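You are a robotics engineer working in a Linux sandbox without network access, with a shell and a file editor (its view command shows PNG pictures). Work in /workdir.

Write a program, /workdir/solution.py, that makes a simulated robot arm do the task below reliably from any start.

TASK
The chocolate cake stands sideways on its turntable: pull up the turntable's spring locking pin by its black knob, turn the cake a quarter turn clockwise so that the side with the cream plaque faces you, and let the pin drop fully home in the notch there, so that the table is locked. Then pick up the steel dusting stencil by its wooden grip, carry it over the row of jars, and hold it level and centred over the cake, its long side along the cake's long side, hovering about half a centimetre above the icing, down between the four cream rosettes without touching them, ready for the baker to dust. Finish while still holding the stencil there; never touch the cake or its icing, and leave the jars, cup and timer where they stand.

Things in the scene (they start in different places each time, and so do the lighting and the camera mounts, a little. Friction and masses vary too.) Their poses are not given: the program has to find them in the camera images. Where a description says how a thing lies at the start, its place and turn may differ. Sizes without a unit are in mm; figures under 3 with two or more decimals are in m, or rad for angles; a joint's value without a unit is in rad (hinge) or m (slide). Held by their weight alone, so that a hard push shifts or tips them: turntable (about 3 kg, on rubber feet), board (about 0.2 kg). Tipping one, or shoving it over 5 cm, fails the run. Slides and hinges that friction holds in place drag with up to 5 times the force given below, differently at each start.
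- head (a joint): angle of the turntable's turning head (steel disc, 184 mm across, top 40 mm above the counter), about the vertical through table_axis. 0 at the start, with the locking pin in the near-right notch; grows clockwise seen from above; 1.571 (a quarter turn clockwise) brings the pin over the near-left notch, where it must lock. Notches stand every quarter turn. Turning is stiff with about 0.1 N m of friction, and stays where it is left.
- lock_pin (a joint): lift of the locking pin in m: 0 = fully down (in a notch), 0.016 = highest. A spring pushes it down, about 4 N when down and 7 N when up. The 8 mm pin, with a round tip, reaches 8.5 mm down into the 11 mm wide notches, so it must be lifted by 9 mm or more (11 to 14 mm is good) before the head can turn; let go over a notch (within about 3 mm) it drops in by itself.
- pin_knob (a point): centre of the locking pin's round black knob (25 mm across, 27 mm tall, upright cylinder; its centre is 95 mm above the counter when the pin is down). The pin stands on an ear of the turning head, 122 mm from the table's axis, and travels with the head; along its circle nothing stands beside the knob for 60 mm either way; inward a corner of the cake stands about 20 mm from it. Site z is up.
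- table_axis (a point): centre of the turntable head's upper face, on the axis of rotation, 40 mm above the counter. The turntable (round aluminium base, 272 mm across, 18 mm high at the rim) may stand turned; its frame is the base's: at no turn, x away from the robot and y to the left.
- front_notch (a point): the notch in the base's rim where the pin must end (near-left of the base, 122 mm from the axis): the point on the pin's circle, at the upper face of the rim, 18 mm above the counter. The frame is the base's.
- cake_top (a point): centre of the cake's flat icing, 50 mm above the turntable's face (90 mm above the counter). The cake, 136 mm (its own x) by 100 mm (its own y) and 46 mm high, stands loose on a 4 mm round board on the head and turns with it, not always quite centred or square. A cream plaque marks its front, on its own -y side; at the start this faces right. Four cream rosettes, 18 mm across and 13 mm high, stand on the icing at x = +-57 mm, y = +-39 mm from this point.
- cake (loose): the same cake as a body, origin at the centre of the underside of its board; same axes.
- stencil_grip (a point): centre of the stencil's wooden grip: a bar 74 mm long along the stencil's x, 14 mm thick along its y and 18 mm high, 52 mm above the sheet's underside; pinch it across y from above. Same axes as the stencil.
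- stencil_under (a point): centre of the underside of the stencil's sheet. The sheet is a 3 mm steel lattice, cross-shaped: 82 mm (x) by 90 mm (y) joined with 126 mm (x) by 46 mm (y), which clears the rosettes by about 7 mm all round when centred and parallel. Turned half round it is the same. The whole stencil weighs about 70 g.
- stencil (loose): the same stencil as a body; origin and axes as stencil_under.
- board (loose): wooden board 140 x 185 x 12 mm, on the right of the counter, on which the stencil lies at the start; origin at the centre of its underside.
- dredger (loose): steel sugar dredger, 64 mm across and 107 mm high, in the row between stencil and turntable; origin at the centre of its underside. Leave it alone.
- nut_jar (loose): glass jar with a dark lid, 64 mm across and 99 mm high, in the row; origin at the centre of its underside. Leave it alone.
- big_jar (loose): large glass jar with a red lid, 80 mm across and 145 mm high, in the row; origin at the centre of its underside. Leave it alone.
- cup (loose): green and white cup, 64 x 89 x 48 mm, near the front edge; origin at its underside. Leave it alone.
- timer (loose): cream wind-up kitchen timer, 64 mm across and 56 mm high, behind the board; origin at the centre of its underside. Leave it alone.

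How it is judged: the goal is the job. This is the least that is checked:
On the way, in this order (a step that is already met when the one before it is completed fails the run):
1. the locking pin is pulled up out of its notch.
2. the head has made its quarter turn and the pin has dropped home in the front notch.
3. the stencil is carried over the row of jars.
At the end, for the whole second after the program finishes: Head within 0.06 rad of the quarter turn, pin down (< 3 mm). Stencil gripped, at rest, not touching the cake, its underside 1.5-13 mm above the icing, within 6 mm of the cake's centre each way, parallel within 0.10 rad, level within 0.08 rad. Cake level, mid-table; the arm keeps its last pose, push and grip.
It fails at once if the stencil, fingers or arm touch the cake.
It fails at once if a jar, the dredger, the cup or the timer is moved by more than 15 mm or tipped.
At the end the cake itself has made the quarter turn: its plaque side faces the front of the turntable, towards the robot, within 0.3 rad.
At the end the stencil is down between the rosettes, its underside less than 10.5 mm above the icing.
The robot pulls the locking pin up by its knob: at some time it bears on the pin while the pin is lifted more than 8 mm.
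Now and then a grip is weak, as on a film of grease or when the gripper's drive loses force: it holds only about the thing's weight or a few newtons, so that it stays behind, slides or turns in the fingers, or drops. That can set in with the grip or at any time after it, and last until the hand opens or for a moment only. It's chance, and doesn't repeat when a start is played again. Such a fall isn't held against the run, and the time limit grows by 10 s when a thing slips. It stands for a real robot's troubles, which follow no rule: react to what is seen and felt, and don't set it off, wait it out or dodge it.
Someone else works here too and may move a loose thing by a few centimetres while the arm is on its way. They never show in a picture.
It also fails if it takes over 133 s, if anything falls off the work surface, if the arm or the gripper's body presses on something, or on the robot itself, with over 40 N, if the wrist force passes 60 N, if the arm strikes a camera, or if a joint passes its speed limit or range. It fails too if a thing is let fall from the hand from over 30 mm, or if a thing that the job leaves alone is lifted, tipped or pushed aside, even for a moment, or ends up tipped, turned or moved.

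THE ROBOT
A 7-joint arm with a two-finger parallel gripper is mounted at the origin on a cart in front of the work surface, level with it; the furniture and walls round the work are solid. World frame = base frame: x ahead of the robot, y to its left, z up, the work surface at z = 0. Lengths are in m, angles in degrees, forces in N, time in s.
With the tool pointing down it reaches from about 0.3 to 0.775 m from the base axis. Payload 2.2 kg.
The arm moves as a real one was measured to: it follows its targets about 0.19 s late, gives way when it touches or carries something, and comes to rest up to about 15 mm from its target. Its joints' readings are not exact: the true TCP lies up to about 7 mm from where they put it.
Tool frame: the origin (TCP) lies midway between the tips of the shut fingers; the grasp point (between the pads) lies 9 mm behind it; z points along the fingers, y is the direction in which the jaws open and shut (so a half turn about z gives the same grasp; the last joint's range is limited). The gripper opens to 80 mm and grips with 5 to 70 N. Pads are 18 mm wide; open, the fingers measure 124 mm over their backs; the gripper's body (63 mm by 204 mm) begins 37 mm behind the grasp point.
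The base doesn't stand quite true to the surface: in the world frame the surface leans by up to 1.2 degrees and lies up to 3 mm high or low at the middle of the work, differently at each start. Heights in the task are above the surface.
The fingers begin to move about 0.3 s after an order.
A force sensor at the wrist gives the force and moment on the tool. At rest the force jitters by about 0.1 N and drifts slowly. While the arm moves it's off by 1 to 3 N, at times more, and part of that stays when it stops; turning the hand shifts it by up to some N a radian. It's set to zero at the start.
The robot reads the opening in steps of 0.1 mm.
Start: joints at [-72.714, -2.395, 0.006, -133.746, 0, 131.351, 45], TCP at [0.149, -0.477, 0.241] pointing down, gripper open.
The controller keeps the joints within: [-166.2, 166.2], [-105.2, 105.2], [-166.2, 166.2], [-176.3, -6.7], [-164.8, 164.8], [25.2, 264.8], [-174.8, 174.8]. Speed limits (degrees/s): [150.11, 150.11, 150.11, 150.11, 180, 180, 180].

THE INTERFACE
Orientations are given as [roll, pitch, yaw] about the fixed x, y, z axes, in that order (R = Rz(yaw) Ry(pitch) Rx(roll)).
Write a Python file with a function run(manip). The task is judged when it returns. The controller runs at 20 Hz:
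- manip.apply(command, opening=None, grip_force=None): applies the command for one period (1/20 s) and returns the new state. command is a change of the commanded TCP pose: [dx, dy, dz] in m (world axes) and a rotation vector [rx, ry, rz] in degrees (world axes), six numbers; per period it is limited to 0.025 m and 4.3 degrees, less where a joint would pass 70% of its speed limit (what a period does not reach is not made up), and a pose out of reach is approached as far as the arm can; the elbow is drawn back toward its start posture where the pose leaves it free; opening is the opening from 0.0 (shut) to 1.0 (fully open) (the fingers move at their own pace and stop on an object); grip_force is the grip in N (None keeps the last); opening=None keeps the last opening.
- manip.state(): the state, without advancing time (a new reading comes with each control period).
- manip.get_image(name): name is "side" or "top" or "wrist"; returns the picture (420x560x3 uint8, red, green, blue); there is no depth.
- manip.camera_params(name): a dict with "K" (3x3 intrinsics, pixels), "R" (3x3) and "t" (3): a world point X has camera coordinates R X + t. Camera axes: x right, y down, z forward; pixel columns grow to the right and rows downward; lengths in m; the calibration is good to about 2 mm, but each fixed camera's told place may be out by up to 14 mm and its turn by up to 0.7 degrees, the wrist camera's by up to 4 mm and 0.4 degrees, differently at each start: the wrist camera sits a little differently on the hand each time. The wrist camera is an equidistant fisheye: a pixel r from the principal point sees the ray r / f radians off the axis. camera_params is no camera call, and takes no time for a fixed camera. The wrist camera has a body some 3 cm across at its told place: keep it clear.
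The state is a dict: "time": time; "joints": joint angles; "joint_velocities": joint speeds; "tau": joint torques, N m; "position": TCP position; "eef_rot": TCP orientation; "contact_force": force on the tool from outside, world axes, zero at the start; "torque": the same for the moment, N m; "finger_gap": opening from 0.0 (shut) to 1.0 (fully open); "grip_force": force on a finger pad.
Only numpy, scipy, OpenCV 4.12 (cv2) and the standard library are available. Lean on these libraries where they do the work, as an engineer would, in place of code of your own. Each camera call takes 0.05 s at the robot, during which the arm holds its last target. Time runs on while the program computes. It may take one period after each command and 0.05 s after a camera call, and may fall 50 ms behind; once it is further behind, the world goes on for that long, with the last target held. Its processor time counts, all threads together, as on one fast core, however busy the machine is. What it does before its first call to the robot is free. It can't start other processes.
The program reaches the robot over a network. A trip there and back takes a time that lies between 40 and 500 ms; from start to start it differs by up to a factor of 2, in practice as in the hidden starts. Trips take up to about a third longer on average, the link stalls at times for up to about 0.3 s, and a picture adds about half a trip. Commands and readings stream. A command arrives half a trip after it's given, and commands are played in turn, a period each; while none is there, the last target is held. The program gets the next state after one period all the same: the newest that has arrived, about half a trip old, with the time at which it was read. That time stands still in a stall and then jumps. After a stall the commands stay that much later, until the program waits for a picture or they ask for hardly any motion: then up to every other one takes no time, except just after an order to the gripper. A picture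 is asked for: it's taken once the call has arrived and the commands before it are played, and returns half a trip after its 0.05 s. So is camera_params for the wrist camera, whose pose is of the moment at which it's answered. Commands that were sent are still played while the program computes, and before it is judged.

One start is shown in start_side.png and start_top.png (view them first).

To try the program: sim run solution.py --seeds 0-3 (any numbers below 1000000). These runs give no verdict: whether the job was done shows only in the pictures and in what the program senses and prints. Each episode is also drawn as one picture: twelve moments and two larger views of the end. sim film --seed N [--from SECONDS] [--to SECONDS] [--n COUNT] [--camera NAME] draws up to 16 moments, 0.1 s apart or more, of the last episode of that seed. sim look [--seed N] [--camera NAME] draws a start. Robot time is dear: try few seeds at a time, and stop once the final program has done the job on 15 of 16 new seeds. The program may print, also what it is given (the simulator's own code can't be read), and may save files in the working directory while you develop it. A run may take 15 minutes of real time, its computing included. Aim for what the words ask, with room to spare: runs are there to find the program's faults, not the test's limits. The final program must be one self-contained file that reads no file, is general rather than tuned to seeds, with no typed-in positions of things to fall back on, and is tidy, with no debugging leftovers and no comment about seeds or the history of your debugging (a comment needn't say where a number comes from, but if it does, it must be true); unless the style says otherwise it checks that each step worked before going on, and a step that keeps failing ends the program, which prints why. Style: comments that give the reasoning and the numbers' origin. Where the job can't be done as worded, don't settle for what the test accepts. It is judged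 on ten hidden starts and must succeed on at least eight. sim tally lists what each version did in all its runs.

View /workdir/start_side.png

View /workdir/start_top.png

```bash
cd /workdir; ls -la; sim --help; sim run --help; sim look --help; sim film --help; nproc; python3 -c "import cv2,scipy;print(cv2.__version__,scipy.__version__)"
```

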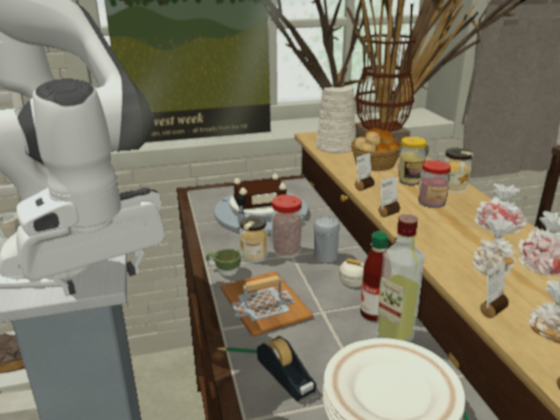

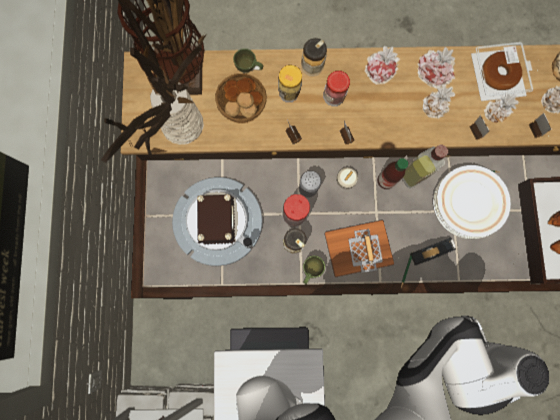

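```text
total 660
drwxr-xr-x  3 agent agent   4096 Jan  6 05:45 .
drwxr-xr-x 23 root  root    4096 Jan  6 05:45 ..
drwxr-xr-x  2 agent agent   4096 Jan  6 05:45 pics
-rw-r--r--  1 agent agent 305160 Jan  1  1970 start_side.png
-rw-r--r--  1 agent agent 354526 Jan  1  1970 start_top.png
usage: sim [-h] {run,look,film,tally} ...

positional arguments:
  {run,look,film,tally}

options:
  -h, --help            show this help message and exit
usage: sim run [-h] [--seeds SEEDS] [--film] program

positional arguments:
  program

options:
  -h, --help     show this help message and exit
  --seeds SEEDS
  --film
usage: sim look [-h] [--seed SEED] [--camera CAMERA]

options:
  -h, --help       show this help message and exit
  --seed SEED
  --camera CAMERA
usage: sim film [-h] [--seed SEED] [--from START] [--to STOP] [--n N]
                [--camera CAMERA]

options:
  -h, --help       show this help message and exit
  --seed SEED
  --from START
  --to STOP
  --n N
  --camera CAMERA
4
4.12.0 1.16.1
```

```bash
cd /workdir; for s in 0 1; do sim look --seed $s; done; sim look --seed 0 --camera wrist; sim look --seed 2 --camera top; ls -la pics; sim tally
cat > probe.py <<'E'
import numpy as np, pickle, time
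def run(m):
    print(m.state())
    for n in ['side','top','wrist']:
        im=m.get_image(n); p=m.camera_params(n); print(n,p,-np.array(p['R']).T@np.array(p['t']), m.state()['time'])
E
sim run probe.py --seeds 0
```

```text
picture: /workdir/pics/look_1.png
picture: /workdir/pics/look_2.png
picture: /workdir/pics/look_3.png
picture: /workdir/pics/look_4.png
total 1308
drwxr-xr-x 2 agent agent   4096 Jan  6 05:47 .
drwxr-xr-x 3 agent agent   4096 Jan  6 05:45 ..
-rw-r--r-- 1 agent agent 303637 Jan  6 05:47 look_1.png
-rw-r--r-- 1 agent agent 307057 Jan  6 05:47 look_2.png
-rw-r--r-- 1 agent agent 349065 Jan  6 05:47 look_3.png
-rw-r--r-- 1 agent agent 364251 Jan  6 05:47 look_4.png
no runs yet
seed 0: ran (3.26 s)
  peaks (forces smoothed over 0.04 s; joint_speed as a share of its limit): {'wrist_N': 0.08, 'joint_speed': 0.0}
  printed:
    {'time': 0.0, 'joints': array([-7.27142046e+01, -2.44762343e+00,  1.40046140e-02, -1.33701436e+02,
           -1.32057809e-05,  1.31349846e+02,  4.50007199e+01]), 'joint_velocities': array([-0.04412208, -0.03003755, -0.03414368,  0.0179869 ,  0.01750958,
            0.01686733,  0.00388786]), 'tau': array([-1.40517294e-01, -2.62704375e+01, -1.14589870e-01,  2.06358134e+01,
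            4.70482095e-01,  2.23091433e+00, -5.65309047e-03]), 'position': array([ 0.14879972, -0.47775042,  0.24199792]), 'eef_rot': array([ 1.79999393e+02, -9.60326128e-02, -7.27009892e+01]), 'contact_force': array([0., 0., 0.]), 'torque': array([-0.00217942, -0.00140973, -0.00327819]), 'grip_force': 0.0, 'finger_gap': 0.9995527950310558}
    side {'K': array([[514.59876279,   0.        , 277.45184101],
           [  0.        , 514.59876279, 207.7953427 ],
           [  0.        ,   0.        ,   1.        ]]), 'R': array([[ 0.96693625, -0.25316865, -0.03065805],
           [-0.1383236 , -0.41967102, -0.89707459],
           [ 0.21424486,  0.87165467, -0.44081432]]), 't': array([-0.49664246,  0.13420148,  1.26471076])} [ 0.22782705 -1.17180487  0.66266527] 0.375
    top {'K': array([[466.48644719,   0.        , 274.63143318],
           [  0.        , 466.48644719, 216.99517357],
           [  0.        ,   0.        ,   1.        ]]), 'R': array([[-0.00307235, -0.99994949, -0.00957011],
           [-0.98804649,  0.00451051, -0.15409018],
           [ 0.15412556,  0.00898229, -0.98801044]]), 't': array([-0.00430795,  0.54007762,  1.3325255 ])} [ 0.32823233 -0.01871289  1.39972853] 0.925
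    wrist {'K': array([[344.81181139,   0.        , 282.49032993],
           [  0.        , 344.81181139, 208.59177935],
           [  0.        ,   0.        ,   1.        ]]), 'R': array([[-9.54754312e-01, -2.97395653e-01,  1.73068587e-04],
           [-2.82882127e-01,  9.08339587e-01,  3.08053398e-01],
           [-9.17709466e-02,  2.94066352e-01, -9.51369052e-01]]), 't': array([-0.01963895,  0.43685614,  0.49179074])} [ 0.14996053 -0.54727338  0.33330287] 1.7917
1 run
```

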